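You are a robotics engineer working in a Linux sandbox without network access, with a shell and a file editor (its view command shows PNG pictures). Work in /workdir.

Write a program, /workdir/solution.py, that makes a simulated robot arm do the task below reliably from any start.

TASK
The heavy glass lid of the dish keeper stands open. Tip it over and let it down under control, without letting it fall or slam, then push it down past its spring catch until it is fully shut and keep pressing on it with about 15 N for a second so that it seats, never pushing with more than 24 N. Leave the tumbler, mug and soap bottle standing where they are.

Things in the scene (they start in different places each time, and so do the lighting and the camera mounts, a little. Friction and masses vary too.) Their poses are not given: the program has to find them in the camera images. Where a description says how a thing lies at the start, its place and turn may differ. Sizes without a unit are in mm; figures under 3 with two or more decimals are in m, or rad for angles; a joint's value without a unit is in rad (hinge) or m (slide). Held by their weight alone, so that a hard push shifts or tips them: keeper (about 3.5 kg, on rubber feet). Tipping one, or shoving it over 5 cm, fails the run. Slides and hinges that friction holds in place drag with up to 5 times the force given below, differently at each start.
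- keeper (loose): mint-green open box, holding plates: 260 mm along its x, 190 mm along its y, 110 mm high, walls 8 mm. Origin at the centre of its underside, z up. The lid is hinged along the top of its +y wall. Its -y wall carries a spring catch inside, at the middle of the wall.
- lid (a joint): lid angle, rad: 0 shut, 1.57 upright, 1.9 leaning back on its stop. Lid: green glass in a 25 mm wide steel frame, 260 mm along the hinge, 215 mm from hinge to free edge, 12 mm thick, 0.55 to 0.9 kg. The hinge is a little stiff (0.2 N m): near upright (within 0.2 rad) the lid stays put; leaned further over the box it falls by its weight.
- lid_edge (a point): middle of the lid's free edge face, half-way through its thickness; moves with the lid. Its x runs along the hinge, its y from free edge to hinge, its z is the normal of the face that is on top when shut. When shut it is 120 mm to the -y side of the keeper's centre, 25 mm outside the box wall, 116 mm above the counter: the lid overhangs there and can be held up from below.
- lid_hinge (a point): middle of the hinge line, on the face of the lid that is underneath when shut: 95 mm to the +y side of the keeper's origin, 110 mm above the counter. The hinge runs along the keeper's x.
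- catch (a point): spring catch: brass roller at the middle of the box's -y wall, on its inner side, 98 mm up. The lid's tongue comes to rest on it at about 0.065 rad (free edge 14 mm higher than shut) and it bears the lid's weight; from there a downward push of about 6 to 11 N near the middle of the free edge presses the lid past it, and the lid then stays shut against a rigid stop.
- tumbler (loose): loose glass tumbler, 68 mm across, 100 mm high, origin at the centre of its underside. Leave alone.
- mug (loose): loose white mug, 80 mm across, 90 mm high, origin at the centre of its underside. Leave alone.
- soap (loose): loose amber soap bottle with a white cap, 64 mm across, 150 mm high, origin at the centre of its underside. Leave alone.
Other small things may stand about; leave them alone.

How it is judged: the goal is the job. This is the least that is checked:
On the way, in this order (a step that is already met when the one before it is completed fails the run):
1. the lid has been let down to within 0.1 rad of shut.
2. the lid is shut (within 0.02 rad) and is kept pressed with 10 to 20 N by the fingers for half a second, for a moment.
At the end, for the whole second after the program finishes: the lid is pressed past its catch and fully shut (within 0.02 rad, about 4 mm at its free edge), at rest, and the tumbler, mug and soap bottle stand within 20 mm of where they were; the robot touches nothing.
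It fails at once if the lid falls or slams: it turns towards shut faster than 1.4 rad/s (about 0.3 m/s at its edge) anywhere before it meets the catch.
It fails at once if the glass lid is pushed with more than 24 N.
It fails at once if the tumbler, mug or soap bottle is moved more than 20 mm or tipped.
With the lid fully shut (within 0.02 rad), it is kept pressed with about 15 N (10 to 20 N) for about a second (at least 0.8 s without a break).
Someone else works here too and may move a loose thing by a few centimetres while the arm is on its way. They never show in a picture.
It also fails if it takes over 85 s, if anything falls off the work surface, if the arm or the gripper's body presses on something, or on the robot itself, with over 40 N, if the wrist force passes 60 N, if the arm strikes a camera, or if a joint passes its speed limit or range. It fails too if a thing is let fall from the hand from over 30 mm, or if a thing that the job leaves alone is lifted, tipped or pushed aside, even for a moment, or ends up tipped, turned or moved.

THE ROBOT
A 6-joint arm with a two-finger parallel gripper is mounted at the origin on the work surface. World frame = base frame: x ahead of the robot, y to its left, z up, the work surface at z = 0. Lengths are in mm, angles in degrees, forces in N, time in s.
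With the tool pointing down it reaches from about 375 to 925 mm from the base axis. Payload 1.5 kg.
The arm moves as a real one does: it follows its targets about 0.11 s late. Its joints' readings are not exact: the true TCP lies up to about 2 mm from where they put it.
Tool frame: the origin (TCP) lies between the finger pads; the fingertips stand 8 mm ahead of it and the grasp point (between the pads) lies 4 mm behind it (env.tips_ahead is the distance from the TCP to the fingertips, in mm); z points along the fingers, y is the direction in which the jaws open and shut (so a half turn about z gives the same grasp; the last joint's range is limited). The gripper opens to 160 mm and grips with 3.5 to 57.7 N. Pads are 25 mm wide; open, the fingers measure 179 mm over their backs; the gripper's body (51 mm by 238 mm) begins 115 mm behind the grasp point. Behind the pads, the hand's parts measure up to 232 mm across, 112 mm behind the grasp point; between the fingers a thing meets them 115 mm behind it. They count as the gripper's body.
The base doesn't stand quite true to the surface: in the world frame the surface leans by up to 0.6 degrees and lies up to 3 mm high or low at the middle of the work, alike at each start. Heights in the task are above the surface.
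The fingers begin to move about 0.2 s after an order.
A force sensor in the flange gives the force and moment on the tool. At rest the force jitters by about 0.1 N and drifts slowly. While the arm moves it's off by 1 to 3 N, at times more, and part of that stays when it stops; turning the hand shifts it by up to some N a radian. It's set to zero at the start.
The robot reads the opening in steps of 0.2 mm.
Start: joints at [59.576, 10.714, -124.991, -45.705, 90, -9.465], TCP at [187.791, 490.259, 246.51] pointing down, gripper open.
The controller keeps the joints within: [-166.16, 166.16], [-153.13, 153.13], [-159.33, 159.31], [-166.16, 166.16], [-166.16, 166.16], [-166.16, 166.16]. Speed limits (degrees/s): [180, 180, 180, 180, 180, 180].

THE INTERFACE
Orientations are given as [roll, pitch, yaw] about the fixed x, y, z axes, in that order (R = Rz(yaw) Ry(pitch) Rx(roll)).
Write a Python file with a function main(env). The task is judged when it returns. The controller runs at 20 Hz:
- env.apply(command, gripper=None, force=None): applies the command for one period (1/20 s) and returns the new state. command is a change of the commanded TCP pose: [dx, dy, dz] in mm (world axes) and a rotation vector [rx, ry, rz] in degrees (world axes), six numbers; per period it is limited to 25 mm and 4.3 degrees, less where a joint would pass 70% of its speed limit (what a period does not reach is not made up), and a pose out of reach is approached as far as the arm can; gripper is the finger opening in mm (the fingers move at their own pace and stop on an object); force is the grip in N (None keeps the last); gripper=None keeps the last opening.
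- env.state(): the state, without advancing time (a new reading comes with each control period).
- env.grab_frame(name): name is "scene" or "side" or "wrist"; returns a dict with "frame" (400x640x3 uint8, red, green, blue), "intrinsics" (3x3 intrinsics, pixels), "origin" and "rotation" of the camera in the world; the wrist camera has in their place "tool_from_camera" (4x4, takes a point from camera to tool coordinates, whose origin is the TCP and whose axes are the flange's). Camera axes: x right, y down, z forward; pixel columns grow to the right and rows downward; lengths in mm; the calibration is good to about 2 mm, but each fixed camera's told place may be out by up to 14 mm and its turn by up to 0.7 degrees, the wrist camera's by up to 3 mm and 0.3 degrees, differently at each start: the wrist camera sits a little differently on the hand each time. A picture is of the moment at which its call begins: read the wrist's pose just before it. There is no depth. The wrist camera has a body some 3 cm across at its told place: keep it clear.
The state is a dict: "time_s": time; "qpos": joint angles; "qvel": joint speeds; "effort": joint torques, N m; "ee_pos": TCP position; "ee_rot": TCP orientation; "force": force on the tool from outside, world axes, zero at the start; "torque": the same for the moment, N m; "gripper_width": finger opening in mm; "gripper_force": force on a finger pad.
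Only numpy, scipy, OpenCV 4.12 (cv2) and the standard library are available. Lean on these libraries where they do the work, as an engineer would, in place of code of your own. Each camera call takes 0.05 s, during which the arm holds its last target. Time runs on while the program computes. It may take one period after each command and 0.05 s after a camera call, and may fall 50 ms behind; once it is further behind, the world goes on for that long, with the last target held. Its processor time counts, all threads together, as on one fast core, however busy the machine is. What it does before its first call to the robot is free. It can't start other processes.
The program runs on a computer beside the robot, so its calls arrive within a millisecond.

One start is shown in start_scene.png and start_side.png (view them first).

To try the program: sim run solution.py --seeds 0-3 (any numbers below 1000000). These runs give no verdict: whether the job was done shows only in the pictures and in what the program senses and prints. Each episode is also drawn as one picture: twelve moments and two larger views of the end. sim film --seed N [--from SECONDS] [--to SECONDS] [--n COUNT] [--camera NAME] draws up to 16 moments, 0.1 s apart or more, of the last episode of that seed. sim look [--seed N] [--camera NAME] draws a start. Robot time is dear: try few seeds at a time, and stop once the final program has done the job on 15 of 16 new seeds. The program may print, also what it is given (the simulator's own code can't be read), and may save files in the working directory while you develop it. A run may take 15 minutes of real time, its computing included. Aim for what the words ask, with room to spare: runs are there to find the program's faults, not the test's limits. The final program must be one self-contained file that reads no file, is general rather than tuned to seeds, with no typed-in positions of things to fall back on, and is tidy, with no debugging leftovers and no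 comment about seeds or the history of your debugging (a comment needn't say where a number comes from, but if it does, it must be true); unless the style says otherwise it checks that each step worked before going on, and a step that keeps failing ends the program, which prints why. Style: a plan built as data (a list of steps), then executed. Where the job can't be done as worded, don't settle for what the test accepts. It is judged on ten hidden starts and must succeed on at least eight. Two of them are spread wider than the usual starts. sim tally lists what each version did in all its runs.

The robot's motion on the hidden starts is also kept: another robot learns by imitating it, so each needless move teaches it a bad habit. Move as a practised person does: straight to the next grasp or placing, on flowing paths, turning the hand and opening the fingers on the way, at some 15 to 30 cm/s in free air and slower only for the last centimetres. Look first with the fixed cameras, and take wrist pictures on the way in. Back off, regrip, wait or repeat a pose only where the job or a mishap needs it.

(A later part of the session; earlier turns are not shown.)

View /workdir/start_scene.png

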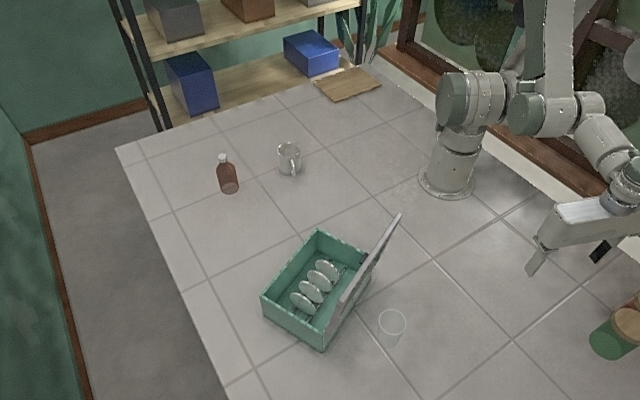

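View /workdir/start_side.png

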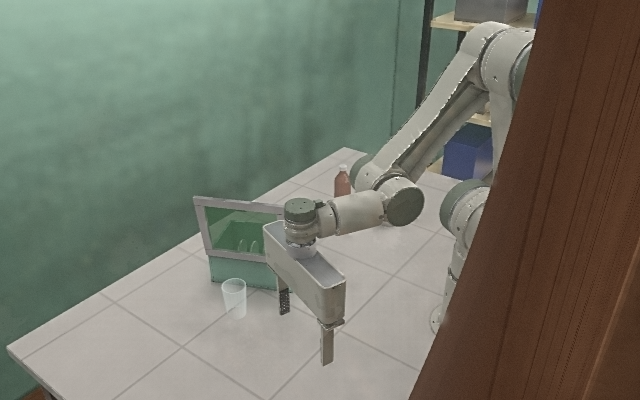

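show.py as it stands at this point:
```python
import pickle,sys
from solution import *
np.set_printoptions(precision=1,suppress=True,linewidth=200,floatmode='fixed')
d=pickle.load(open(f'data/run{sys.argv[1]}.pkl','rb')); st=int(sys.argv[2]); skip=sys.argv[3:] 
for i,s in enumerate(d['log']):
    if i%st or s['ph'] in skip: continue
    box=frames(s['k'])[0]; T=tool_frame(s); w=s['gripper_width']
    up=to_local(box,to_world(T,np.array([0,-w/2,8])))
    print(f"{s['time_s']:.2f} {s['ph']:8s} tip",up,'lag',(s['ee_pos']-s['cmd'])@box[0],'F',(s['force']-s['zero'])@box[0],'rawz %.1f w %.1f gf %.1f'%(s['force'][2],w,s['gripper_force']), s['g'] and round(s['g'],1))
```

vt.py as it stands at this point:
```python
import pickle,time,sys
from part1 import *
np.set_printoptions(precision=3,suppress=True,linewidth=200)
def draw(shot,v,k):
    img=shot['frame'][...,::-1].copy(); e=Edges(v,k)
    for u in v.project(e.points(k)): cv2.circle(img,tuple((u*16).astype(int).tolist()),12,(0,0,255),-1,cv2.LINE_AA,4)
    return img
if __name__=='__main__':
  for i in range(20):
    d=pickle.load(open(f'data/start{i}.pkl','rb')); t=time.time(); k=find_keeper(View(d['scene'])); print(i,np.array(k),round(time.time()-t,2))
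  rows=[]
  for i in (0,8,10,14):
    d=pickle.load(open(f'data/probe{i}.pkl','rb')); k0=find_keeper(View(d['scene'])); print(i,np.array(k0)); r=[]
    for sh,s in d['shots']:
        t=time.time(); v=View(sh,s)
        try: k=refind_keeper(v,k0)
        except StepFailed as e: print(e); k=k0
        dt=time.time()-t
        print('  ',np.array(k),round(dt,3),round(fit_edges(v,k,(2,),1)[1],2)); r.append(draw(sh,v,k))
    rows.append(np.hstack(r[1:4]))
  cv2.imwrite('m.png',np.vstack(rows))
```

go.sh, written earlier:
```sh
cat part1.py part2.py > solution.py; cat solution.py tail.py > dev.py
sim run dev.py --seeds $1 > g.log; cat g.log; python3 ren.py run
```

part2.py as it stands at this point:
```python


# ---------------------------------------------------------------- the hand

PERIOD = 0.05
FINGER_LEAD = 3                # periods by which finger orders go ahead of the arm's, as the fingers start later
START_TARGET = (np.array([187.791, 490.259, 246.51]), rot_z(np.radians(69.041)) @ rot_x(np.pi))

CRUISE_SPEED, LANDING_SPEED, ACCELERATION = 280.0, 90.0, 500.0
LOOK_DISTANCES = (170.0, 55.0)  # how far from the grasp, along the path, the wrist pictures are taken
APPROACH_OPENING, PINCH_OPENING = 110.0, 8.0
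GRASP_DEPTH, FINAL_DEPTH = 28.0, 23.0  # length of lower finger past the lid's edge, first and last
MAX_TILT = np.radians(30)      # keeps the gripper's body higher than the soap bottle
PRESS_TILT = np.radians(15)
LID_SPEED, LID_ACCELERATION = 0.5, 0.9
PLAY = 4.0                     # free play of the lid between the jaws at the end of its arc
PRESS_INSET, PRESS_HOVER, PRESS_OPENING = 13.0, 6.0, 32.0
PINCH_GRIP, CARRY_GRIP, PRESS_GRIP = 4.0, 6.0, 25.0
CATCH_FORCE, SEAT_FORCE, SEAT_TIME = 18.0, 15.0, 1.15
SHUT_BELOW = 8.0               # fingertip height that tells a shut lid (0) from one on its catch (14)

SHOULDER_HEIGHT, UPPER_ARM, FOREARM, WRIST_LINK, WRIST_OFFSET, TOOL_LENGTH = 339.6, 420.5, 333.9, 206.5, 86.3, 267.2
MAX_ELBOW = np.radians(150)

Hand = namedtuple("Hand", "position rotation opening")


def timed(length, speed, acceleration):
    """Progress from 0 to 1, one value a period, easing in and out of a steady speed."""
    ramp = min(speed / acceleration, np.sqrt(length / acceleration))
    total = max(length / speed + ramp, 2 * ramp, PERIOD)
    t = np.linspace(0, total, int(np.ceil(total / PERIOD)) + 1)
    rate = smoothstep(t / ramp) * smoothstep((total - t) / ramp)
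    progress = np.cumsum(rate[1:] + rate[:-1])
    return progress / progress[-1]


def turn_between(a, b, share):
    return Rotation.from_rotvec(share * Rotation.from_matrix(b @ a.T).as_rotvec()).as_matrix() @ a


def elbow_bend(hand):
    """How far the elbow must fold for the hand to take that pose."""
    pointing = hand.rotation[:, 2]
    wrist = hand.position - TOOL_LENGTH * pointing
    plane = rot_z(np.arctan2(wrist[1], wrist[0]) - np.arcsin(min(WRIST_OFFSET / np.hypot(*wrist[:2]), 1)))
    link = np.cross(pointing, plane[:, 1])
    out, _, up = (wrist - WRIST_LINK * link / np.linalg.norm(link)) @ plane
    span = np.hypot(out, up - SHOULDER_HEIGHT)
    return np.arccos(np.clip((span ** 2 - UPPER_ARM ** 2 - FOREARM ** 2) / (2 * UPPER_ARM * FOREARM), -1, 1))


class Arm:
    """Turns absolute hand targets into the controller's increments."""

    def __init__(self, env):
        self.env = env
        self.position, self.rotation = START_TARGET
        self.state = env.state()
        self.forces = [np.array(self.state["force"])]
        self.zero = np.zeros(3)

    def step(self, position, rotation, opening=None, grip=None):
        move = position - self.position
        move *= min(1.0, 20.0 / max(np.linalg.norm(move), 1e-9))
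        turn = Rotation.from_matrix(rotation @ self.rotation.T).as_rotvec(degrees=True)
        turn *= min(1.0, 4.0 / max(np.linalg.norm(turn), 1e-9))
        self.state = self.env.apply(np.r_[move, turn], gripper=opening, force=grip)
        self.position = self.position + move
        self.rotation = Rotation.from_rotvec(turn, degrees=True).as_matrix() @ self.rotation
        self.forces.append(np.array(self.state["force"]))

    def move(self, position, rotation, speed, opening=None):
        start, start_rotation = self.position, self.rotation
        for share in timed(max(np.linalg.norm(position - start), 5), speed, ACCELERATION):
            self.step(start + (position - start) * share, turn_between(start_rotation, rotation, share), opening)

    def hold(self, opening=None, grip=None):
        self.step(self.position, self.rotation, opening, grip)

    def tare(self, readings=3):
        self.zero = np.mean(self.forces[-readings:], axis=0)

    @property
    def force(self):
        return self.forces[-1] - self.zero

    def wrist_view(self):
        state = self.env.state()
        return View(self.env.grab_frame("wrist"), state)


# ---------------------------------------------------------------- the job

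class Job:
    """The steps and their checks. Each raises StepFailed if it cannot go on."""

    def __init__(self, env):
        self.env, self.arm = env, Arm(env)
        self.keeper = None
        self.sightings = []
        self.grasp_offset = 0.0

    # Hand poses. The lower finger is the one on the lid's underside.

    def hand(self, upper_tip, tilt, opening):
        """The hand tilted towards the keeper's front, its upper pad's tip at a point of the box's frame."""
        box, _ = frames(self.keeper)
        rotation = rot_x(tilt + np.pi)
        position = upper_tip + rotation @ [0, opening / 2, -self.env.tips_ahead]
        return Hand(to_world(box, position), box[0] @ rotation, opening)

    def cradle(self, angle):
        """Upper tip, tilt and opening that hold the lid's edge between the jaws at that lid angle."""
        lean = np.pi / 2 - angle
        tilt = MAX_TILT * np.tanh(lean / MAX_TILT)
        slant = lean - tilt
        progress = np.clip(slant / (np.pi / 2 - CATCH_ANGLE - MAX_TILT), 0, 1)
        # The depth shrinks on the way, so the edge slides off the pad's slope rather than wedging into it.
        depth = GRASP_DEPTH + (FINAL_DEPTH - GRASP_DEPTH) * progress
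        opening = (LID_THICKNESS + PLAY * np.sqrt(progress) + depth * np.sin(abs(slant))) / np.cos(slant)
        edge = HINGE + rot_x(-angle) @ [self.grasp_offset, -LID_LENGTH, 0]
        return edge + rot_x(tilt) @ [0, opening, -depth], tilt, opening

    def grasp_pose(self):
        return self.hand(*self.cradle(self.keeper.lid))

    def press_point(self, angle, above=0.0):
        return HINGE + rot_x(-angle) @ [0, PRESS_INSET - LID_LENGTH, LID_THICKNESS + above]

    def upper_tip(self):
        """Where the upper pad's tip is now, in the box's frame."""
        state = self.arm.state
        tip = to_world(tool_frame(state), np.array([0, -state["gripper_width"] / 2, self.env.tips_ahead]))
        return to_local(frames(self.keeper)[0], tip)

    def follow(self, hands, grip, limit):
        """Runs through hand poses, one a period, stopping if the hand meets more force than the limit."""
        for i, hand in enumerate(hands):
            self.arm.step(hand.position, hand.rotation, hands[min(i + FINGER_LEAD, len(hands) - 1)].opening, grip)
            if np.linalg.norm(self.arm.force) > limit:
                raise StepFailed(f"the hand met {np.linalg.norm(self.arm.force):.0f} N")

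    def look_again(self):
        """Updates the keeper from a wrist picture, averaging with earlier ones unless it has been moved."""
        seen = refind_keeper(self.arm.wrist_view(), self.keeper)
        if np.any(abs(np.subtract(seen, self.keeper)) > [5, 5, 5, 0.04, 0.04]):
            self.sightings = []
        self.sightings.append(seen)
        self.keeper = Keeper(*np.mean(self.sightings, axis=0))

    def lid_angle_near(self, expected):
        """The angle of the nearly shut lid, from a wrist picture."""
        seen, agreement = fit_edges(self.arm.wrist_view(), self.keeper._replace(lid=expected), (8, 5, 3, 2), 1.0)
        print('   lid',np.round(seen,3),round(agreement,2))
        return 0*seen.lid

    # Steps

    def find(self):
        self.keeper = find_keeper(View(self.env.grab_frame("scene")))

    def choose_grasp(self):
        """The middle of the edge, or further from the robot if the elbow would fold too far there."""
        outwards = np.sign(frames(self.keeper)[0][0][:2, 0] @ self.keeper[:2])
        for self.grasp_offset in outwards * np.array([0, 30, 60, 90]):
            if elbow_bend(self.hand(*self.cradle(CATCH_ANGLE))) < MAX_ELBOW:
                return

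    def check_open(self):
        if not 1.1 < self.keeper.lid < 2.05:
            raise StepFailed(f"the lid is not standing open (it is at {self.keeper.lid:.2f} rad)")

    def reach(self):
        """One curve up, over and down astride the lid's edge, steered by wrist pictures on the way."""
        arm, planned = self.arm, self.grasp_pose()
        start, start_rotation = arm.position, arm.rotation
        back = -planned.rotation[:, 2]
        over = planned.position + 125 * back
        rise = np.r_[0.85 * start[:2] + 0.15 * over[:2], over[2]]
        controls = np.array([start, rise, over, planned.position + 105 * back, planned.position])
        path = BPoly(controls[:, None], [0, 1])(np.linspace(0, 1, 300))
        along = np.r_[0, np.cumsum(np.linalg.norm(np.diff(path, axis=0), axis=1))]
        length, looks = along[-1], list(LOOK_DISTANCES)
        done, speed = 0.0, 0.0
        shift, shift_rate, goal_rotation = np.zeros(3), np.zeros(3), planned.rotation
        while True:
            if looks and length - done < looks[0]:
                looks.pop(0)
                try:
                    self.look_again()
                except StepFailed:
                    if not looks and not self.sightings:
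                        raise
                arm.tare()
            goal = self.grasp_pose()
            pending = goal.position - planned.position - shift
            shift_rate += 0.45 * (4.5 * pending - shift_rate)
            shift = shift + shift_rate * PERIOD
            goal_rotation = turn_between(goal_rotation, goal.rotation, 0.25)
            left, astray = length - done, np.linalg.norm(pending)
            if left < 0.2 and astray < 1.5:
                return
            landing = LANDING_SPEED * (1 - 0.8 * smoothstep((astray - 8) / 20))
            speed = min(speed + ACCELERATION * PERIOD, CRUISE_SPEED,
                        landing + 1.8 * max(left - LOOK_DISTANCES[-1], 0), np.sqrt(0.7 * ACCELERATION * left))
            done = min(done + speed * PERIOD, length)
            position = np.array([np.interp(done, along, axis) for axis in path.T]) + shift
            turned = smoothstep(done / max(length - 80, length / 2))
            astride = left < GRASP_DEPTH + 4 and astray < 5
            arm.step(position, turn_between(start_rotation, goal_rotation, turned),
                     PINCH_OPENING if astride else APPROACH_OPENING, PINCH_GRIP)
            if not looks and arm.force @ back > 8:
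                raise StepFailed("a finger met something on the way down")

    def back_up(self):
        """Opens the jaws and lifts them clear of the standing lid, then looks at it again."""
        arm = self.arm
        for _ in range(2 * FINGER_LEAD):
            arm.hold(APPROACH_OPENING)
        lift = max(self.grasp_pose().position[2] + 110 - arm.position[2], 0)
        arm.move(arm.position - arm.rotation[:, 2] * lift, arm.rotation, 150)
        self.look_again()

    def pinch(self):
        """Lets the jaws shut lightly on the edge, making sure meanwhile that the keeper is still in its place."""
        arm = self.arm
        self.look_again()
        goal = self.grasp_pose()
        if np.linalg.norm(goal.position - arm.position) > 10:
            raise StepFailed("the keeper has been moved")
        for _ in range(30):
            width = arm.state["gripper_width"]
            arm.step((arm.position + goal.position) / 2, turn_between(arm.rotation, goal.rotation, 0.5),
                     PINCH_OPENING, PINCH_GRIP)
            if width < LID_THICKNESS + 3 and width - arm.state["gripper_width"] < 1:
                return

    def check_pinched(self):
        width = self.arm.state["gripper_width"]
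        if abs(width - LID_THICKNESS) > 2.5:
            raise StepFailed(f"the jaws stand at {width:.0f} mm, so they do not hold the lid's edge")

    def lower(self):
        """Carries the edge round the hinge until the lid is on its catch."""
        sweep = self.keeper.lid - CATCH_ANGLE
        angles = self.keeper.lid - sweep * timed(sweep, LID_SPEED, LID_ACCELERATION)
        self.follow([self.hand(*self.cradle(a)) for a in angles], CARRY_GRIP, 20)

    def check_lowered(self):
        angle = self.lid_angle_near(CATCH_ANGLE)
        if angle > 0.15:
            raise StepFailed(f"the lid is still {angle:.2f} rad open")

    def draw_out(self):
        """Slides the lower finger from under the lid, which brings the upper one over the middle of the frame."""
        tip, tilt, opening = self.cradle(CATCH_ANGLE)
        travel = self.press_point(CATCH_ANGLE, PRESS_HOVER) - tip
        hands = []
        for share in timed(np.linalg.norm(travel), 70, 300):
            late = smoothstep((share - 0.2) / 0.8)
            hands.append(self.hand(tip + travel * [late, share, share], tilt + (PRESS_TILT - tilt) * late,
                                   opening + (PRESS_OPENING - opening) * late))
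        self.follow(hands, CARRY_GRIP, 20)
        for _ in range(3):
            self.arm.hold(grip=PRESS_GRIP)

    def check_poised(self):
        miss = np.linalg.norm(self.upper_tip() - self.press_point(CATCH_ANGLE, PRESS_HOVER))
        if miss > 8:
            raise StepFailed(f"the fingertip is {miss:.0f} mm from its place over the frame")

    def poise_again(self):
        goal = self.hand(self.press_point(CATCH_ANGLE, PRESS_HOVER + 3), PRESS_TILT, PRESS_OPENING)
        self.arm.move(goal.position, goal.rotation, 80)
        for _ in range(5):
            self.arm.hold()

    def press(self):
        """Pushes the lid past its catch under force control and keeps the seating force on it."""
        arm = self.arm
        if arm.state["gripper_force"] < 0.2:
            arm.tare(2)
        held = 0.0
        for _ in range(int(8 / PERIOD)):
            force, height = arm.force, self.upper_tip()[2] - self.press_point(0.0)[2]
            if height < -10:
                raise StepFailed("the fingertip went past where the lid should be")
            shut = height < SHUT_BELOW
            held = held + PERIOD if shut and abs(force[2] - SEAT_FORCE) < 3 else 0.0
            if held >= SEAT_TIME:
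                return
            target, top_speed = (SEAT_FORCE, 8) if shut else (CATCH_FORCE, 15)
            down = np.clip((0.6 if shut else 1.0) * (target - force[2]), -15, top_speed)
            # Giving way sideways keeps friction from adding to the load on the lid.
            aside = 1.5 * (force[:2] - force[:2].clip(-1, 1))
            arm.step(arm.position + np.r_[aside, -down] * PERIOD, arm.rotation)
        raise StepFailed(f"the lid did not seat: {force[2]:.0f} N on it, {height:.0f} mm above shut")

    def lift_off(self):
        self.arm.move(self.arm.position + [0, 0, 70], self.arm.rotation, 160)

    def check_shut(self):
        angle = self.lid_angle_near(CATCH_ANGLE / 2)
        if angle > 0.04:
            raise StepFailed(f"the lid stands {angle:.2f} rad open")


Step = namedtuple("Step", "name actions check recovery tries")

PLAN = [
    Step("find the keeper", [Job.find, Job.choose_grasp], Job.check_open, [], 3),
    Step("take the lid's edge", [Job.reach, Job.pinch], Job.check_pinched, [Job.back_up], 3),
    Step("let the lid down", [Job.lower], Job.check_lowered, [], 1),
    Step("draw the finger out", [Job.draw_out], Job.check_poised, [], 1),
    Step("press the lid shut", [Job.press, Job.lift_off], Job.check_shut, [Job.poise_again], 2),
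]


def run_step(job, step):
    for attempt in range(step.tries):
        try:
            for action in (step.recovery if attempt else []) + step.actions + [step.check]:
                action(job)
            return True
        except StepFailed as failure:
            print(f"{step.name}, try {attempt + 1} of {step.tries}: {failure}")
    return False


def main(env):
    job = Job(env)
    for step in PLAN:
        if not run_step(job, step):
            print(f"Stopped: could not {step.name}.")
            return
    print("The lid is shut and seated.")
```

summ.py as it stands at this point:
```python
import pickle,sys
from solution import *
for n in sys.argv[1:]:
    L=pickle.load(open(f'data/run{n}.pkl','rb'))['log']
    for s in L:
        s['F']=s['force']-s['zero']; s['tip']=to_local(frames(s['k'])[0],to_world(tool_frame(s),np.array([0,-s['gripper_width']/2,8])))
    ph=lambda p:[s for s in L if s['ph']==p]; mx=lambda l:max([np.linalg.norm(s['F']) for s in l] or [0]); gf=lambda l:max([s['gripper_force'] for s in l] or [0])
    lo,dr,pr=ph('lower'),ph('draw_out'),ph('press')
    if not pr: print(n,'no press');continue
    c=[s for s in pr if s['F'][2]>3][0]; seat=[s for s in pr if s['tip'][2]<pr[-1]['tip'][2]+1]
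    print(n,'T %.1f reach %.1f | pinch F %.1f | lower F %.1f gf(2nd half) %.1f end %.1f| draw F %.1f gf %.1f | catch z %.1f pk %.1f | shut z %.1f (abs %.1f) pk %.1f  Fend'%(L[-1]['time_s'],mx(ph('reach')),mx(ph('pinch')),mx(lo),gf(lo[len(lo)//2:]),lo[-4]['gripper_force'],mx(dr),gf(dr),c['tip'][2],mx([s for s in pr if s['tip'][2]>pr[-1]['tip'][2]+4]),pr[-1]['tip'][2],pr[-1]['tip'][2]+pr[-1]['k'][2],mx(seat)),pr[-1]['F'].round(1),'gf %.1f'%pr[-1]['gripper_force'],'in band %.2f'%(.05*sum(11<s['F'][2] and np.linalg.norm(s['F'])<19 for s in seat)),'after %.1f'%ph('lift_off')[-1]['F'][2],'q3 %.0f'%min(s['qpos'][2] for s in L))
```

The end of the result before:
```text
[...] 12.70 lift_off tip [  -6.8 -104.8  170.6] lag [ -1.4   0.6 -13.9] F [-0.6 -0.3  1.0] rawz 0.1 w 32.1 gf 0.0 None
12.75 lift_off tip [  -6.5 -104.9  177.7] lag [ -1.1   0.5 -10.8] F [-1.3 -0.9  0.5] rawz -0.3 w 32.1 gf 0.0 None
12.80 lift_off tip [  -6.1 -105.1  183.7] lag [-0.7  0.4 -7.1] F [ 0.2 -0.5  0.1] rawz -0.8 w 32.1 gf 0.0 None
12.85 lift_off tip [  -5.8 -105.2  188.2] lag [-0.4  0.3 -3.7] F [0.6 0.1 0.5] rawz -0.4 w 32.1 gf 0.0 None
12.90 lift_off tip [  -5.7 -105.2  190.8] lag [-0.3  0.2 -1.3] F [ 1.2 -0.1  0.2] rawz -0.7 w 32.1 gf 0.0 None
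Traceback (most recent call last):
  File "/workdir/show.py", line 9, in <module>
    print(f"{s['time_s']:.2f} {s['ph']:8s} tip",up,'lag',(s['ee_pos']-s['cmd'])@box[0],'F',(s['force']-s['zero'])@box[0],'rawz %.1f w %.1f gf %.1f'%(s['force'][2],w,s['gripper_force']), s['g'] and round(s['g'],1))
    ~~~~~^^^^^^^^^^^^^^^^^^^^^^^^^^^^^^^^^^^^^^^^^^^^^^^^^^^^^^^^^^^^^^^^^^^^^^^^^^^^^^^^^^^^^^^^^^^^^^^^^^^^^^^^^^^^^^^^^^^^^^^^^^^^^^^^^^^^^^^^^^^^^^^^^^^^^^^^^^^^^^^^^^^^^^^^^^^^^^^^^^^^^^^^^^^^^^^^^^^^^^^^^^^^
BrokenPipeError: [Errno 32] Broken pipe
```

```bash
cd /workdir; sim film --seed 3 --from 4.1 --to 5.2 --n 12 --camera wrist;  sim film --seed 2 --from 6.0 --to 7.1 --n 12 --camera wrist; python3 show.py 3 1 reach | head -20;  ls -t pics | head -3
```

```text
picture: /workdir/pics/part_1_3.png
picture: /workdir/pics/part_2_2.png
3.95 pinch    tip [ -0.2  99.3 298.7] lag [-0.2 -0.0  0.1] F [ 0.7  0.7 -0.1] rawz -1.0 w 37.6 gf 0.0 8.0
4.00 pinch    tip [ -0.0  94.2 298.2] lag [-0.0 -0.0  0.1] F [0.6 0.7 0.3] rawz -0.6 w 27.5 gf 0.0 8.0
4.05 pinch    tip [  0.3  89.1 297.9] lag [ 0.3 -0.1  0.5] F [0.1 0.6 0.7] rawz -0.2 w 17.4 gf 0.0 8.0
4.10 pinch    tip [  0.4  86.5 297.7] lag [ 0.4 -0.1  0.5] F [-0.7  1.2  2.0] rawz 1.1 w 12.1 gf 4.3 8.0
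4.15 pinch    tip [  0.4  86.5 297.7] lag [ 0.4 -0.1  0.5] F [-0.2  0.6  1.4] rawz 0.5 w 12.1 gf 4.0 8.0
4.20 lower    tip [  0.4  86.5 297.7] lag [ 0.4 -0.0  0.5] F [-0.2  0.6  1.8] rawz 0.9 w 12.1 gf 6.0 12.2
4.25 lower    tip [  0.4  86.5 297.7] lag [0.4 0.3 0.6] F [-0.3  1.1  1.5] rawz 0.6 w 12.1 gf 6.0 12.3
4.30 lower    tip [  0.4  86.5 297.7] lag [0.4 0.9 0.6] F [-0.4  1.0  2.2] rawz 1.2 w 12.1 gf 6.0 12.3
4.35 lower    tip [  0.4  86.5 297.7] lag [0.4 2.1 0.7] F [-2.7  1.4  4.2] rawz 3.2 w 12.1 gf 6.0 12.4
4.40 lower    tip [  0.4  86.5 297.6] lag [0.5 3.8 0.7] F [-0.0  1.6  2.5] rawz 1.6 w 12.1 gf 0.4 12.5
4.45 lower    tip [  0.4  86.7 297.1] lag [0.4 6.1 0.3] F [-1.2  4.2  4.5] rawz 3.6 w 12.3 gf 1.9 12.6
4.50 lower    tip [  0.5  85.7 297.0] lag [0.5 8.1 0.6] F [-1.3  6.1  4.1] rawz 3.2 w 12.3 gf 2.3 12.8
4.55 lower    tip [  0.4  82.9 296.8] lag [0.4 8.8 0.8] F [0.0 5.9 3.6] rawz 2.7 w 12.5 gf 2.2 13.0
4.60 lower    tip [ -0.1  78.6 296.4] lag [-0.1  8.4  1.0] F [1.1 2.6 1.3] rawz 0.4 w 12.5 gf 0.0 13.2
4.65 lower    tip [ -0.7  73.6 295.7] lag [-0.7  7.8  1.0] F [-0.3  0.3  0.3] rawz -0.7 w 12.7 gf 0.0 13.5
4.70 lower    tip [ -0.6  69.9 295.1] lag [-0.6  8.7  1.2] F [0.7 2.1 1.2] rawz 0.2 w 12.7 gf 0.0 13.7
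4.75 lower    tip [ -0.7  65.3 294.5] lag [-0.7  8.5  1.5] F [0.8 0.8 0.0] rawz -0.9 w 12.9 gf 0.0 14.0
4.80 lower    tip [ -0.7  60.6 293.7] lag [-0.7  8.3  1.7] F [ 0.4  1.4 -1.1] rawz -2.1 w 13.1 gf 0.0 14.4
4.85 lower    tip [ -0.7  55.9 292.7] lag [-0.7  8.1  1.9] F [ 0.2  1.7 -1.2] rawz -2.2 w 13.3 gf 0.0 14.7
4.90 lower    tip [ -0.7  51.3 291.7] lag [-0.7  7.8  2.1] F [-0.3  1.4 -0.5] rawz -1.4 w 13.7 gf 0.0 15.1
part_2_2.png
part_1_3.png
film_31_3.png
```

View /workdir/pics/part_1_3.png

View /workdir/pics/part_2_2.png

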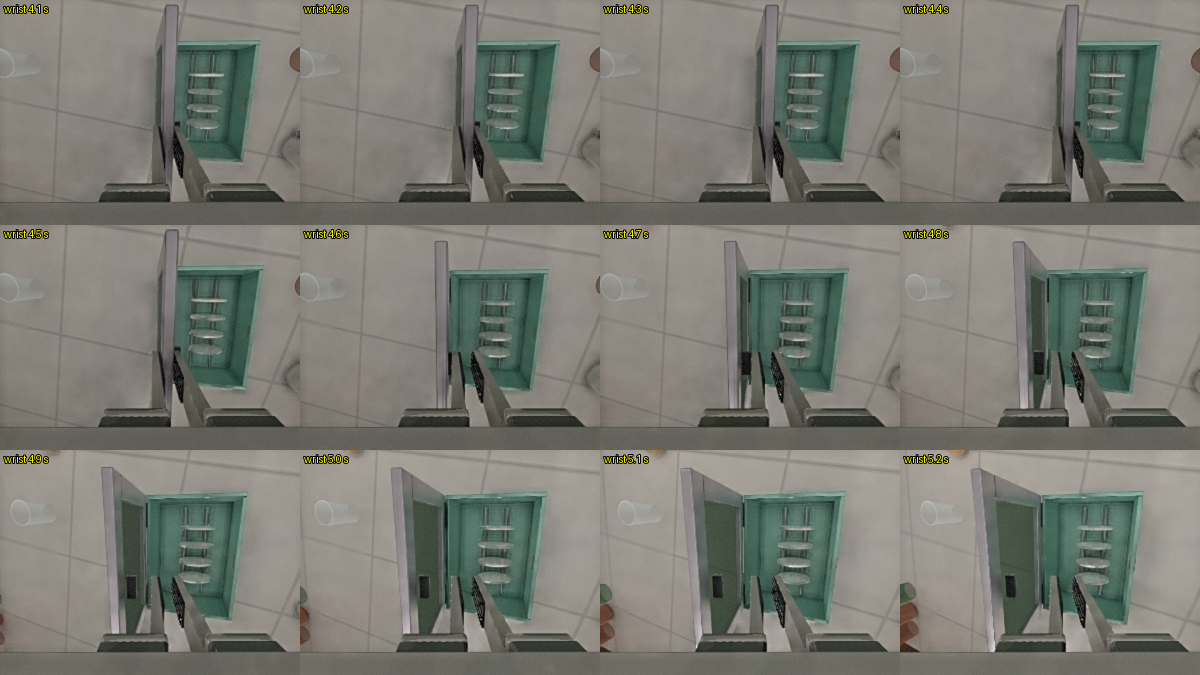

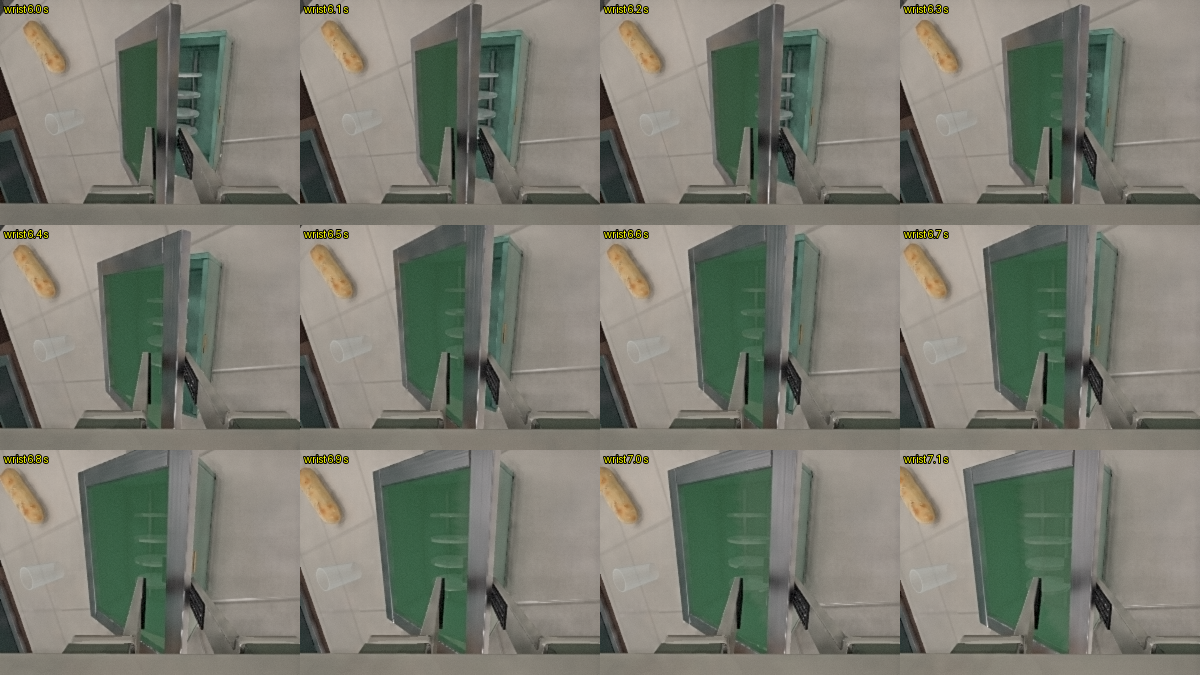

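```bash
cd /workdir; cat > idle.py <<'E'
def main(env):
    for _ in range(160): env.apply([0]*6)
E
sim run idle.py --seeds 2-3
```

```text
seed 2: ran (9.3 s)
  peaks (forces smoothed over 0.04 s; joint_speed as a share of its limit): {'wrist_N': 0.42, 'joint_speed': 0.0}
seed 3: ran (9.3 s)
  peaks (forces smoothed over 0.04 s; joint_speed as a share of its limit): {'wrist_N': 0.42, 'joint_speed': 0.0}
seed 2 drawn, picture: /workdir/pics/film_33_2.png
seed 3 drawn, picture: /workdir/pics/film_33_3.png
2 run
```

```bash
cd /workdir; cat part1.py part2.py > hover.py; cat >> hover.py <<'E'
PINCH_OPENING=APPROACH_OPENING
def main(env):
    j=Job(env); j.find(); j.reach(); print('arrived',j.arm.state['time_s'])
    while j.arm.state['time_s']<8: j.arm.hold()
E
sim run hover.py --seeds 2-3
```

```text
seed 2: ran (9.33 s, 0.08 s of it while the program computed)
  peaks (forces smoothed over 0.04 s; joint_speed as a share of its limit): {'wrist_N': 3.6, 'joint_speed': 0.21}
  printed:
    arrived 3.4333
seed 3: ran (9.32 s, 0.07 s of it while the program computed)
  peaks (forces smoothed over 0.04 s; joint_speed as a share of its limit): {'wrist_N': 3.33, 'joint_speed': 0.25}
  printed:
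    arrived 3.775
seed 2 drawn, picture: /workdir/pics/film_35_2.png
seed 3 drawn, picture: /workdir/pics/film_35_3.png
2 run
```

```bash
cd /workdir; cat > idle.py <<'E'
import numpy as np
def main(env):
    for i in range(170):
        a=i*.1; env.apply([5*np.cos(a),0,5*np.sin(a),0,0,0])
E
sim run idle.py --seeds 2-3
```

```text
seed 2: ran (9.8 s)
  peaks (forces smoothed over 0.04 s; joint_speed as a share of its limit): {'wrist_N': 2.23, 'joint_speed': 0.11}
seed 3: ran (9.8 s)
  peaks (forces smoothed over 0.04 s; joint_speed as a share of its limit): {'wrist_N': 2.23, 'joint_speed': 0.11}
seed 2 drawn, picture: /workdir/pics/film_37_2.png
seed 3 drawn, picture: /workdir/pics/film_37_3.png
2 run
```

```bash
cd /workdir; cat part1.py part2.py > hover.py; cat >> hover.py <<'E'
def main(env):
    j=Job(env); j.find(); a=j.arm; box=frames(j.keeper)[0]; R=box[0]@rot_x(np.pi)
    st=a.step; log=[]
    def step(*x,**k):
        st(*x,**k); log.append((a.state['time_s'],to_local(box,a.state['ee_pos'])))
    a.step=step
    a.move(a.position+[0,0,200],a.rotation,280,10)
    a.move(to_world(box,np.array([0,-95,440.])),R,280)
    a.move(to_world(box,np.array([0,-95,140.])),R,90)
    for t,p in log[::4]:
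        if t>3: print('%.2f'%t,p.round(),round(np.linalg.norm(p)))
E
sim run hover.py --seeds 2-3
```

```text
seed 2: ran (9.02 s, 0.07 s of it while the program computed)
  peaks (forces smoothed over 0.04 s; joint_speed as a share of its limit): {'wrist_N': 1.31, 'joint_speed': 0.29}; upsets: ['keeper was moved 19 mm at 7.1 s']
  printed:
    3.17 [-149.   79.  444.] 475
    3.37 [-114.   36.  442.] 458
    3.57 [-78.  -6. 442.] 449
    3.77 [-42. -48. 441.] 446
    3.97 [-14. -82. 440.] 448
    4.17 [ -2. -94. 440.] 450
    4.37 [  1. -95. 440.] 450
    4.57 [ -1. -95. 421.] 431
    4.77 [ -0. -95. 403.] 414
    4.97 [ -0. -95. 386.] 397
    5.17 [  0. -95. 368.] 380
    5.37 [  0. -95. 350.] 363
    5.57 [  0. -95. 332.] 346
    5.77 [  0. -95. 315.] 329
    5.97 [  0. -95. 297.] 312
    6.17 [  1. -95. 279.] 295
    6.37 [  1. -95. 261.] 278
    6.57 [  1. -95. 244.] 262
    6.77 [  1. -95. 226.] 245
    6.97 [  2. -95. 208.] 229
    7.17 [  2. -95. 190.] 213
    7.37 [  2. -95. 173.] 197
    7.57 [  3. -95. 155.] 182
seed 3: ran (9.51 s, 0.11 s of it while the program computed)
  peaks (forces smoothed over 0.04 s; joint_speed as a share of its limit): {'wrist_N': 1.33, 'joint_speed': 0.29}; upsets: ['keeper was moved 25 mm at 6.4 s']
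  printed:
    3.01 [-95. 304. 445.] 547
    3.21 [-83. 249. 445.] 517
    3.41 [-71. 195. 443.] 490
    3.61 [-58. 141. 443.] 468
    3.81 [-45.  87. 442.] 453
    4.01 [-32.  33. 442.] 444
    4.21 [-19. -21. 441.] 442
    4.41 [ -8. -69. 440.] 445
    4.61 [ -2. -92. 439.] 449
    4.81 [ -0. -95. 440.] 450
    5.01 [ -0. -95. 426.] 437
    5.21 [ -0. -95. 408.] 419
    5.41 [  0. -95. 390.] 401
    5.61 [  0. -95. 372.] 384
    5.81 [  0. -95. 355.] 367
    6.01 [  0. -95. 337.] 350
    6.21 [  0. -95. 319.] 333
    6.41 [  0. -95. 301.] 316
    6.61 [  0. -95. 283.] 299
    6.81 [  0. -95. 266.] 282
    7.01 [  1. -96. 248.] 266
    7.21 [  1. -96. 230.] 249
    7.41 [  1. -96. 212.] 233
    7.61 [  1. -96. 195.] 217
    7.81 [  1. -96. 177.] 201
    8.01 [  1. -96. 159.] 186
    8.21 [  1. -96. 142.] 171
seed 2 drawn, picture: /workdir/pics/film_39_2.png
seed 3 drawn, picture: /workdir/pics/film_39_3.png
2 run
```

```bash
cd /workdir; sim film --seed 2 --from 0 --to 8.9 --n 2 --camera scene; sim film --seed 3 --from 0 --to 9.4 --n 2 --camera scene; python3 - <<'E'
import pickle,glob
from vt import *
for f in sorted(glob.glob('pics/part_[34]*')): print(f,cv2.imread(f).shape)
im=[]
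for n,lid in ((2,.065),(3,1.45)):
    d=pickle.load(open(f'data/run{n}.pkl','rb')); k=Keeper(*d['log'][-1]['k'])._replace(lid=lid); _,sh,st=d['shots'][4]; v=View(sh,st)
    best=[]
    for dx in range(-30,31,10):
      for dy in range(-30,31,10):
        try: r,a=fit_edges(v,k._replace(x=k.x+dx,y=k.y+dy),(8,5,3,2),.3); best.append((a,r))
        except StepFailed: pass
    best.sort(key=lambda b:-b[0])
    for a,r in best[:4]: print(n,round(a,2),np.array(r),(np.array(r[:3])-k[:3])@rot_z(k.yaw))
    im.append(draw(sh,v,best[0][1]))
cv2.imwrite('m.png',np.hstack(im))
E
```

View /workdir/m.png

```text
picture: /workdir/pics/part_3_2.png
picture: /workdir/pics/part_4_3.png
pics/part_3_2.png (450, 1200, 3)
pics/part_4_3.png (450, 1200, 3)
2 0.95 [470.878  -7.72    0.113  -0.303  -0.004] [21.302 -0.204 -0.059]
2 0.92 [507.139 -20.23    0.159  -0.306   0.069] [59.647 -1.244 -0.013]
2 0.88 [448.349  -1.283   0.236  -0.299   0.   ] [-2.12  -0.832  0.063]
2 0.88 [460.324  -5.521   0.143  -0.305   0.07 ] [10.575 -1.277 -0.029]
3 1.0 [450.344 -67.521   1.089   0.175   1.467] [-8.713 24.919 -0.326]
3 0.99 [450.352 -67.603   1.122   0.174   1.463] [-8.72  24.837 -0.293]
3 0.77 [450.031 -63.525  -0.121   0.18    1.406] [-8.306 28.907 -1.536]
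3 0.7 [458.521 -66.377   1.301   0.169   1.45 ] [-0.463 24.581 -0.115]
```

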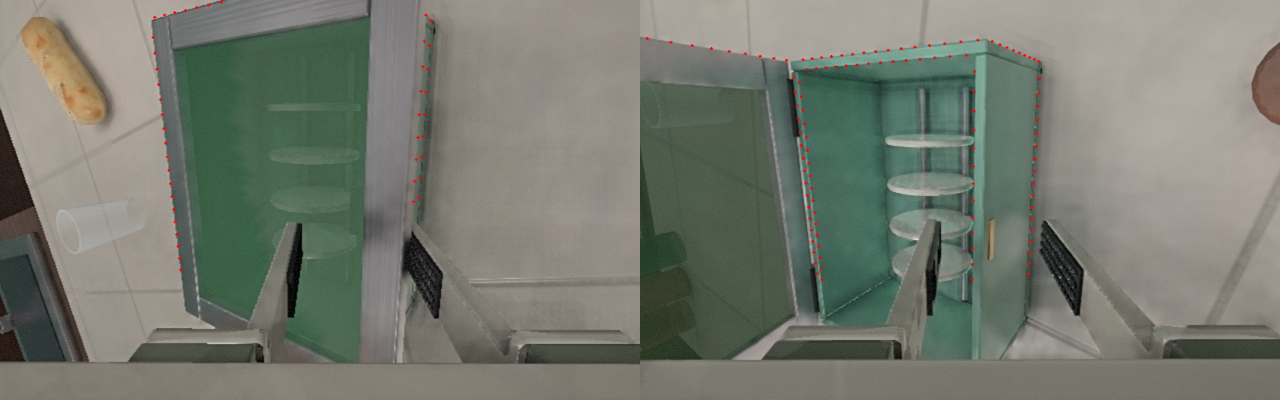

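```bash
cd /workdir; python3 - <<'E'
import pickle
from vt import *
for n,f in ((2,'pics/part_3_2.png'),(3,'pics/part_4_3.png')):
    im=cv2.imread(f); print(np.nonzero(im.max((1,2))>12)[0][[0,-1]],np.nonzero(im.max((0,2))>12)[0][[0,-1]])
cv2.imwrite('m.png',np.vstack([cv2.imread('pics/part_3_2.png'),cv2.imread('pics/part_4_3.png')]))
E
```

View /workdir/m.png

```text
[  0 449] [   0 1199]
[  0 449] [   0 1199]
```

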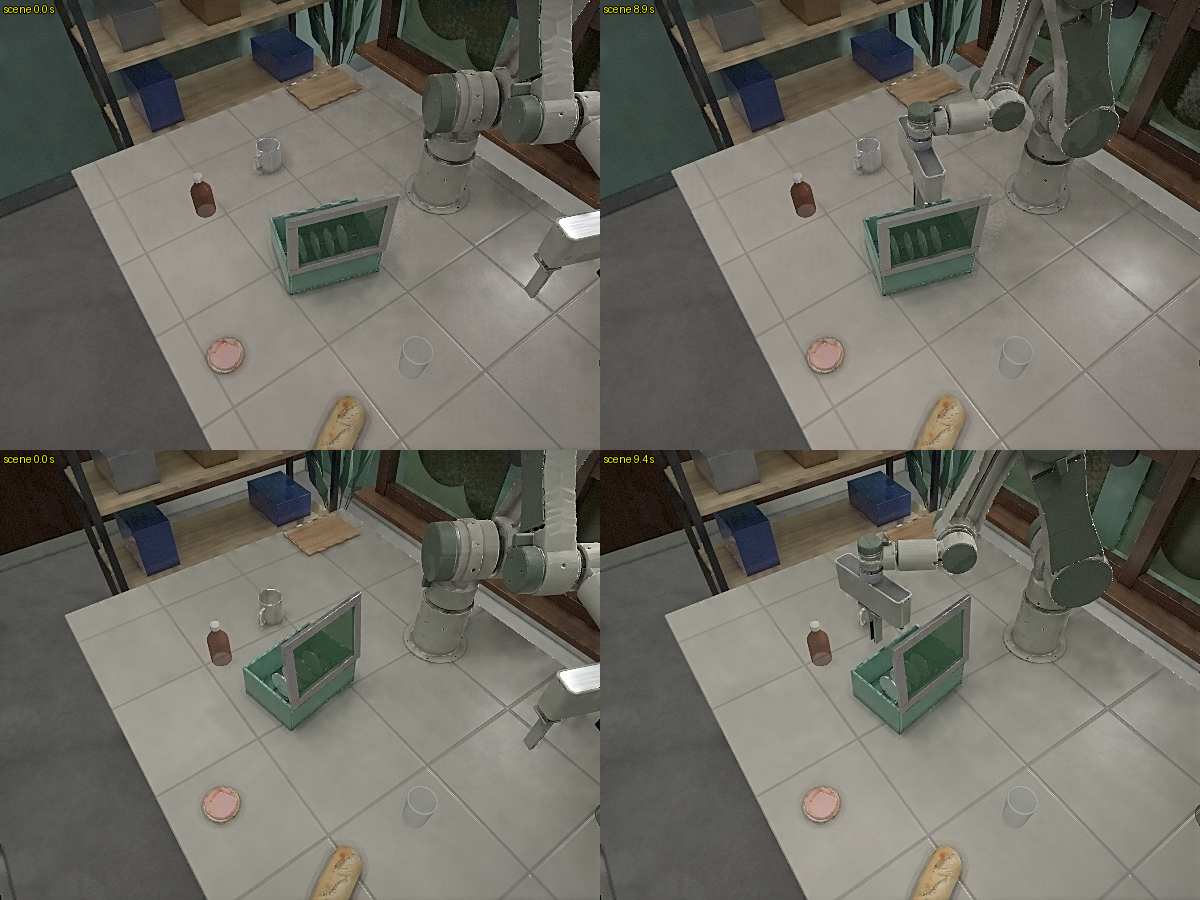

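```bash
cd /workdir; cat part1.py part2.py > hover.py; cp hover.py hover2.py; cat >> hover.py <<'E'
def main(env):
    j=Job(env); j.find(); j.reach(); j.pinch(); a=j.arm
    sw=.35
    for s in timed(sw,.4,.9):
        h=j.hand(*j.cradle(j.keeper.lid-sw*s)); a.step(h.position,h.rotation,4,8); st=a.state
        print('%.2f'%st['time_s'],round(np.linalg.norm(to_local(frames(j.keeper)[0],st['ee_pos']))),round(st['gripper_width'],1),round(st['gripper_force'],1),a.force.round(1))
E
cat >> hover2.py <<'E'
PINCH_OPENING=40
def main(env):
    j=Job(env); j.find(); j.reach(); a=j.arm
    for _ in range(6): a.hold()
    a.move(a.position+a.rotation[:,2]*9,a.rotation,20)
    for _ in range(6): a.hold()
    print(np.round(j.keeper,2),np.round(refind_keeper(a.wrist_view(),j.keeper),2),np.abs(a.forces[-25:]).max())
E
sim run hover.py --seeds 3; sim run hover2.py --seeds 3
```

```text
seed 3: ran (6.72 s, 0.07 s of it while the program computed)
  peaks (forces smoothed over 0.04 s; joint_speed as a share of its limit): {'wrist_N': 12.97, 'joint_speed': 0.25}; upsets: ['keeper was moved 25 mm at 4.5 s']
  printed:
    4.12 315 12.1 8.0 [-1.3  1.1  1.9]
    4.17 315 12.1 8.0 [-1.5  1.2  2.7]
    4.22 315 12.1 8.0 [-2.5  1.6  4.1]
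    4.28 315 12.1 8.0 [-4.4  1.7  7.1]
    4.33 315 12.1 8.0 [-7.7  2.9 10.4]
    4.38 315 12.1 8.0 [-7.8  3.5 11.3]
    4.42 314 12.1 8.0 [-7.6  3.9 10.9]
    4.47 314 12.1 8.0 [-7.7  4.3 11.4]
    4.53 313 12.1 8.0 [-7.9  3.7 11.5]
    4.58 311 7.3 0.0 [-0.5  2.2  0.7]
    4.62 309 5.1 0.0 [-1.2  2.   0.3]
    4.67 307 4.4 0.0 [-0.4  1.5  0.4]
    4.72 306 4.2 0.0 [-0.1  1.5  0.2]
    4.78 304 4.0 0.0 [-0.8  1.2 -0.2]
    4.83 303 4.0 0.0 [-0.7  2.   0.3]
    4.88 301 4.0 0.0 [-0.   2.2 -0.4]
    4.92 299 4.0 0.0 [ 0.3  1.1 -0.8]
    4.97 298 4.0 0.0 [-1.1  1.6  0.1]
    5.03 296 4.0 0.0 [ 0.8  0.9 -0.1]
    5.08 295 4.0 0.0 [1.3 0.2 0.5]
    5.12 293 4.0 0.0 [0.4 0.7 0.2]
    5.17 292 4.0 0.0 [-0.1  0.3 -0.3]
    5.22 290 4.0 0.0 [-0.2 -0.2  0. ]
    5.28 289 4.0 0.0 [-0.2  0.8 -0.3]
    5.33 288 4.0 0.0 [0.2 0.3 0.4]
    5.38 288 4.0 0.0 [-0.1  0.5 -0. ]
    5.42 288 4.0 0.0 [-0.3  0.9  0.3]
seed 3 drawn, picture: /workdir/pics/film_40_3.png
1 run
seed 3: ran (6.22 s, 0.07 s of it while the program computed)
  peaks (forces smoothed over 0.04 s; joint_speed as a share of its limit): {'wrist_N': 40.56, 'joint_speed': 0.44}; upsets: ['keeper was moved 25 mm at 4.3 s']
  printed:
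    [ 4.6322e+02 -9.0220e+01  1.5700e+00  1.8000e-01  1.4600e+00] [ 4.5115e+02 -6.9390e+01  8.3000e-01  1.8000e-01  1.4000e+00] 25.31627546658691
seed 3 drawn, picture: /workdir/pics/film_41_3.png
1 run
```

```bash
cd /workdir; python3 - <<'E'
s=open('part2.py').read()
def rep(a,b):
    global s
    assert s.count(a)==1,a
    s=s.replace(a,b)
def between(a,b,new):
    global s
    i=s.index(a);j=s.index(b,i);s=s[:i]+new+s[j:]
between("            target, top_speed =","        raise StepFailed(f\"the lid did not seat",'''            if shut:
                # The loaded wrist gives outwards; drawing in as much as down keeps the push square to the lid.
                velocity = np.clip(0.6 * (SEAT_FORCE - force[2]), -10, 9) * (inwards - UP)
            else:
                velocity = np.clip(CATCH_FORCE - force[2], -10, 14) * -UP
            arm.step(arm.position + velocity * PERIOD, arm.rotation)
''')
rep("        held = 0.0\n","        inwards = -np.r_[arm.position[:2], 0] / np.hypot(*arm.position[:2])\n        held = 0.0\n")
rep("PERIOD = 0.05\n","UP = np.array([0.0, 0.0, 1.0])\nPERIOD = 0.05\n")
rep("SHUT_BELOW = 8.0 ","TOUCH_OFFSET = 3.0             # the fingers meet the lid this much higher than the pictures place it\nSHUT_BELOW = 6.0 ")
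rep("position = upper_tip + rotation","position = upper_tip + TOUCH_OFFSET * UP + rotation")
rep("return to_local(frames(self.keeper)[0], tip)","return to_local(frames(self.keeper)[0], tip) - TOUCH_OFFSET * UP")
rep("13.0, 6.0, 32.0","13.0, 4.0, 32.0")
open('part2.py','w').write(s)
s=open('summ.py').read()
s=s.replace("    if not pr:","""    import re
    m=re.search(r'seed %s: ran.*\\n.*moved (\\d+) mm at ([\\d.]+)'%n,open('g.log').read())
    if m:
        s=min(L,key=lambda s:abs(s['time_s']-float(m[2]))); print(n,'  MOVED',m[1],'mm at dist',round(np.linalg.norm(s['ee_pos']-s['k'][:3])),s['ph'])
    if not pr:""").replace("c=[s for s in pr if s['F'][2]>3][0]","c=([s for s in pr if s['F'][2]>3] or pr)[0]").replace("ph('lift_off')[-1]","L[-1]")
open('summ.py','w').write(s)
E
bash go.sh 4-15 | grep -v -e drawn -e printed -e ' H '; python3 summ.py $(seq 4 15)
```

```text
seed 4: ran (14.42 s, 0.12 s of it while the program computed)
  peaks (forces smoothed over 0.04 s; joint_speed as a share of its limit): {'wrist_N': 13.61, 'joint_speed': 0.2}
      scene [617.233 107.571   0.088   0.176   1.621]
      seen [628.496 113.741  -2.276   0.179   1.614]
      seen [627.755 112.768  -1.404   0.18    1.623]
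      seen [628.166 112.746  -1.537   0.18    1.62 ]
       lid [627.203 111.723  -0.642   0.173   0.09 ] 1.0
       lid [627.811 114.234  -1.391   0.177   0.007] 0.86
    The lid is shut and seated.
seed 5: ran (13.35 s, 0.05 s of it while the program computed)
  peaks (forces smoothed over 0.04 s; joint_speed as a share of its limit): {'wrist_N': 15.13, 'joint_speed': 0.25}
      scene [476.599 101.11   -0.089  -0.251   1.464]
      seen [479.081 111.81   -0.374  -0.251   1.442]
      seen [478.804 111.139  -0.214  -0.25    1.452]
      seen [478.96  110.814  -0.615  -0.247   1.447]
       lid [479.57  111.445  -0.514  -0.256   0.076] 0.98
       lid [481.557 113.733  -1.238  -0.253  -0.029] 0.99
    The lid is shut and seated.
seed 6: ran (14.47 s, 0.07 s of it while the program computed)
  peaks (forces smoothed over 0.04 s; joint_speed as a share of its limit): {'wrist_N': 14.59, 'joint_speed': 0.25}
      scene [541.828  73.142   0.022  -0.317   1.746]
      seen [533.529  74.644   1.252  -0.315   1.741]
      seen [533.401  74.121   1.488  -0.313   1.745]
      seen [533.854  73.891   1.829  -0.312   1.745]
       lid [534.816  73.152   2.043  -0.318   0.074] 0.96
       lid [536.111  75.098   1.731  -0.322   0.004] 0.81
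    The lid is shut and seated.
seed 7: ran (13.74 s, 0.09 s of it while the program computed)
  peaks (forces smoothed over 0.04 s; joint_speed as a share of its limit): {'wrist_N': 15.49, 'joint_speed': 0.2}
      scene [481.229  31.801  -0.145  -0.226   1.53 ]
      seen [496.735  29.373   1.835  -0.207   1.517]
      seen [496.206  27.26    0.673  -0.198   1.53 ]
      seen [496.608  27.155   0.71   -0.206   1.536]
       lid [497.194  28.167   1.656  -0.206   0.071] 1.0
       lid [497.014  28.866   1.71   -0.213   0.016] 0.82
    The lid is shut and seated.
seed 8: ran (8.79 s, 0.14 s of it while the program computed)
  peaks (forces smoothed over 0.04 s; joint_speed as a share of its limit): {'wrist_N': 8.04, 'joint_speed': 0.22}; upsets: ['keeper was moved 16 mm at 6.7 s']
      scene [578.209 211.426  -0.195   0.034   1.72 ]
      seen [566.443 217.925  -0.518   0.032   1.708]
      seen [566.146 219.297   0.149   0.034   1.714]
      seen [566.329 219.159  -0.357   0.034   1.714]
    let the lid down, try 1 of 1: too few of the keeper's edges show
    Stopped: could not let the lid down.
seed 9: ran (9.12 s, 0.07 s of it while the program computed)
  peaks (forces smoothed over 0.04 s; joint_speed as a share of its limit): {'wrist_N': 7.35, 'joint_speed': 0.19}; upsets: ['keeper was moved 22 mm at 6.9 s']
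      scene [642.197  -8.508  -0.376   0.304   1.654]
      seen [652.448 -18.325   0.828   0.3     1.655]
      seen [652.379 -19.283  -0.626   0.31    1.665]
      seen [651.787 -18.294   0.274   0.306   1.661]
    let the lid down, try 1 of 1: too few of the keeper's edges show
    Stopped: could not let the lid down.
seed 10: ran (15.33 s, 0.08 s of it while the program computed)
  peaks (forces smoothed over 0.04 s; joint_speed as a share of its limit): {'wrist_N': 14.17, 'joint_speed': 0.17}
      scene [695.91  -31.496  -0.143  -0.039   1.594]
      seen [696.428 -36.187  -1.328  -0.029   1.584]
      seen [696.009 -36.593  -0.595  -0.029   1.596]
      seen [695.781 -37.537  -1.605  -0.028   1.593]
       lid [695.826 -36.075   0.32   -0.036   0.077] 0.94
       lid [697.097 -34.431  -0.601  -0.027  -0.016] 0.89
    The lid is shut and seated.
seed 11: ran (13.67 s, 0.07 s of it while the program computed)
  peaks (forces smoothed over 0.04 s; joint_speed as a share of its limit): {'wrist_N': 14.15, 'joint_speed': 0.25}
      scene [518.896 166.371  -0.329  -0.313   1.492]
      seen [524.373 173.381  -1.278  -0.321   1.482]
      seen [523.739 175.013  -2.252  -0.312   1.492]
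      seen [523.758 175.465  -1.897  -0.314   1.491]
       lid [522.698 172.816   1.693  -0.314   0.074] 0.94
       lid [527.419 180.136  -2.411  -0.315  -0.043] 0.89
    The lid is shut and seated.
seed 12: ran (12.42 s, 0.07 s of it while the program computed)
  peaks (forces smoothed over 0.04 s; joint_speed as a share of its limit): {'wrist_N': 15.42, 'joint_speed': 0.22}
      scene [459.037 156.532  -0.417   0.283   1.551]
      seen [455.963 158.168   0.225   0.283   1.535]
      seen [456.545 156.369  -1.094   0.292   1.545]
      seen [457.172 155.668  -2.426   0.284   1.493]
    take the lid's edge, try 1 of 3: the keeper has been moved
      seen [456.032 156.633  -0.188   0.289   1.546]
      seen [456.101 156.604  -0.148   0.288   1.546]
      seen [456.436 156.44   -0.398   0.291   1.546]
      seen [457.196 155.853  -2.204   0.286   1.545]
       lid [458.34  155.865   3.723   0.282   0.066] 0.82
    draw the finger out, try 1 of 1: the fingertip is 9 mm from its place over the frame
    Stopped: could not draw the finger out.
seed 13: ran (10.34 s, 0.15 s of it while the program computed)
  peaks (forces smoothed over 0.04 s; joint_speed as a share of its limit): {'wrist_N': 60.2, 'joint_speed': 0.19}; upsets: ['keeper was moved 32 mm at 8.4 s']
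      scene [581.249  42.474  -0.27   -0.026   1.469]
      seen [591.009  41.474   1.74   -0.023   1.499]
      seen [590.384  40.035  -0.059  -0.019   1.535]
      seen [591.191  39.216  -2.032  -0.02    1.466]
    take the lid's edge, try 1 of 3: the keeper has been moved
      seen [590.173  40.008  -0.024  -0.017   1.514]
      seen [589.987  40.063   0.007  -0.015   1.513]
      seen [590.3    40.13    0.39   -0.017   1.513]
      seen [590.735  40.133  -0.394  -0.018   1.509]
    let the lid down, try 1 of 1: the hand met 32 N
    Stopped: could not let the lid down.
seed 14: ran (13.97 s, 0.07 s of it while the program computed)
  peaks (forces smoothed over 0.04 s; joint_speed as a share of its limit): {'wrist_N': 14.35, 'joint_speed': 0.24}
      scene [539.852  49.534  -0.2     0.54    1.626]
      seen [540.798  37.594  -0.125   0.52    1.627]
      seen [541.415  35.333  -0.872   0.533   1.639]
      seen [541.591  35.942  -0.954   0.527   1.632]
       lid [539.742  36.946   0.906   0.512   0.069] 0.94
       lid [539.93   40.127  -1.109   0.52   -0.051] 1.0
    The lid is shut and seated.
seed 15: ran (15.12 s, 0.07 s of it while the program computed)
  peaks (forces smoothed over 0.04 s; joint_speed as a share of its limit): {'wrist_N': 14.57, 'joint_speed': 0.18}
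      scene [672.074  63.917  -0.631  -0.041   1.611]
      seen [681.042  59.724  -0.66   -0.038   1.604]
      seen [680.702  61.813   0.313  -0.029   1.611]
      seen [680.413  61.8     0.61   -0.034   1.615]
       lid [681.997  62.303   2.006  -0.037   0.07 ] 0.94
       lid [682.823  64.699   0.666  -0.032  -0.047] 0.95
    The lid is shut and seated.
12 run
4 T 13.1 reach 4.7 | pinch F 1.8 | lower F 3.9 gf(2nd half) 0.9 end 0.8| draw F 2.3 gf 0.5 | catch z 137.5 pk 13.0 | shut z 124.9 (abs 123.1) pk 14.7  Fend [ 1.9 -0.7 14.2] gf 6.9 in band 1.25 after 1.2 q3 -125
5 T 12.0 reach 5.2 | pinch F 1.7 | lower F 5.4 gf(2nd half) 0.4 end 0.4| draw F 3.2 gf 0.0 | catch z 137.3 pk 14.5 | shut z 124.6 (abs 124.2) pk 15.4  Fend [-2.9 -1.1 14.9] gf 7.4 in band 1.20 after 0.9 q3 -148
6 T 13.1 reach 4.7 | pinch F 3.5 | lower F 5.2 gf(2nd half) 0.7 end 0.6| draw F 1.9 gf 0.3 | catch z 135.4 pk 14.9 | shut z 122.7 (abs 124.2) pk 15.2  Fend [-2.5 -1.2 14.8] gf 7.3 in band 1.25 after 0.6 q3 -141
7 T 12.4 reach 5.9 | pinch F 2.7 | lower F 5.1 gf(2nd half) 1.2 end 1.1| draw F 3.6 gf 1.0 | catch z 136.1 pk 10.9 | shut z 123.6 (abs 124.7) pk 15.8  Fend [-4.2 -0.4 14.9] gf 7.6 in band 1.20 after 0.7 q3 -140
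8   MOVED 16 mm at dist 200 lower
8 no press
9   MOVED 22 mm at dist 207 lower
9 no press
10 T 14.0 reach 4.8 | pinch F 2.6 | lower F 6.9 gf(2nd half) 0.9 end 0.6| draw F 3.4 gf 0.8 | catch z 137.7 pk 15.0 | shut z 125.3 (abs 124.1) pk 15.3  Fend [ 5.5 -2.  14.2] gf 6.6 in band 1.45 after 1.4 q3 -125
11 T 12.3 reach 5.0 | pinch F 5.2 | lower F 7.4 gf(2nd half) 0.7 end 0.0| draw F 3.4 gf 0.0 | catch z 138.2 pk 15.2 | shut z 125.3 (abs 123.5) pk 15.0  Fend [-1.5 -1.1 14.8] gf 7.1 in band 1.35 after 0.2 q3 -145
12 no press
13   MOVED 32 mm at dist 284 lower
13 no press
14 T 12.6 reach 5.3 | pinch F 4.2 | lower F 8.4 gf(2nd half) 1.4 end 0.6| draw F 2.2 gf 0.0 | catch z 137.3 pk 13.4 | shut z 124.4 (abs 123.8) pk 15.0  Fend [-1.1 -1.  14.9] gf 7.3 in band 1.25 after 1.5 q3 -125
15 T 13.8 reach 4.7 | pinch F 3.1 | lower F 4.2 gf(2nd half) 0.8 end 0.6| draw F 2.2 gf 0.8 | catch z 135.9 pk 14.5 | shut z 123.3 (abs 123.4) pk 15.4  Fend [ 5.3 -2.6 14.2] gf 6.9 in band 1.35 after 0.1 q3 -125
```

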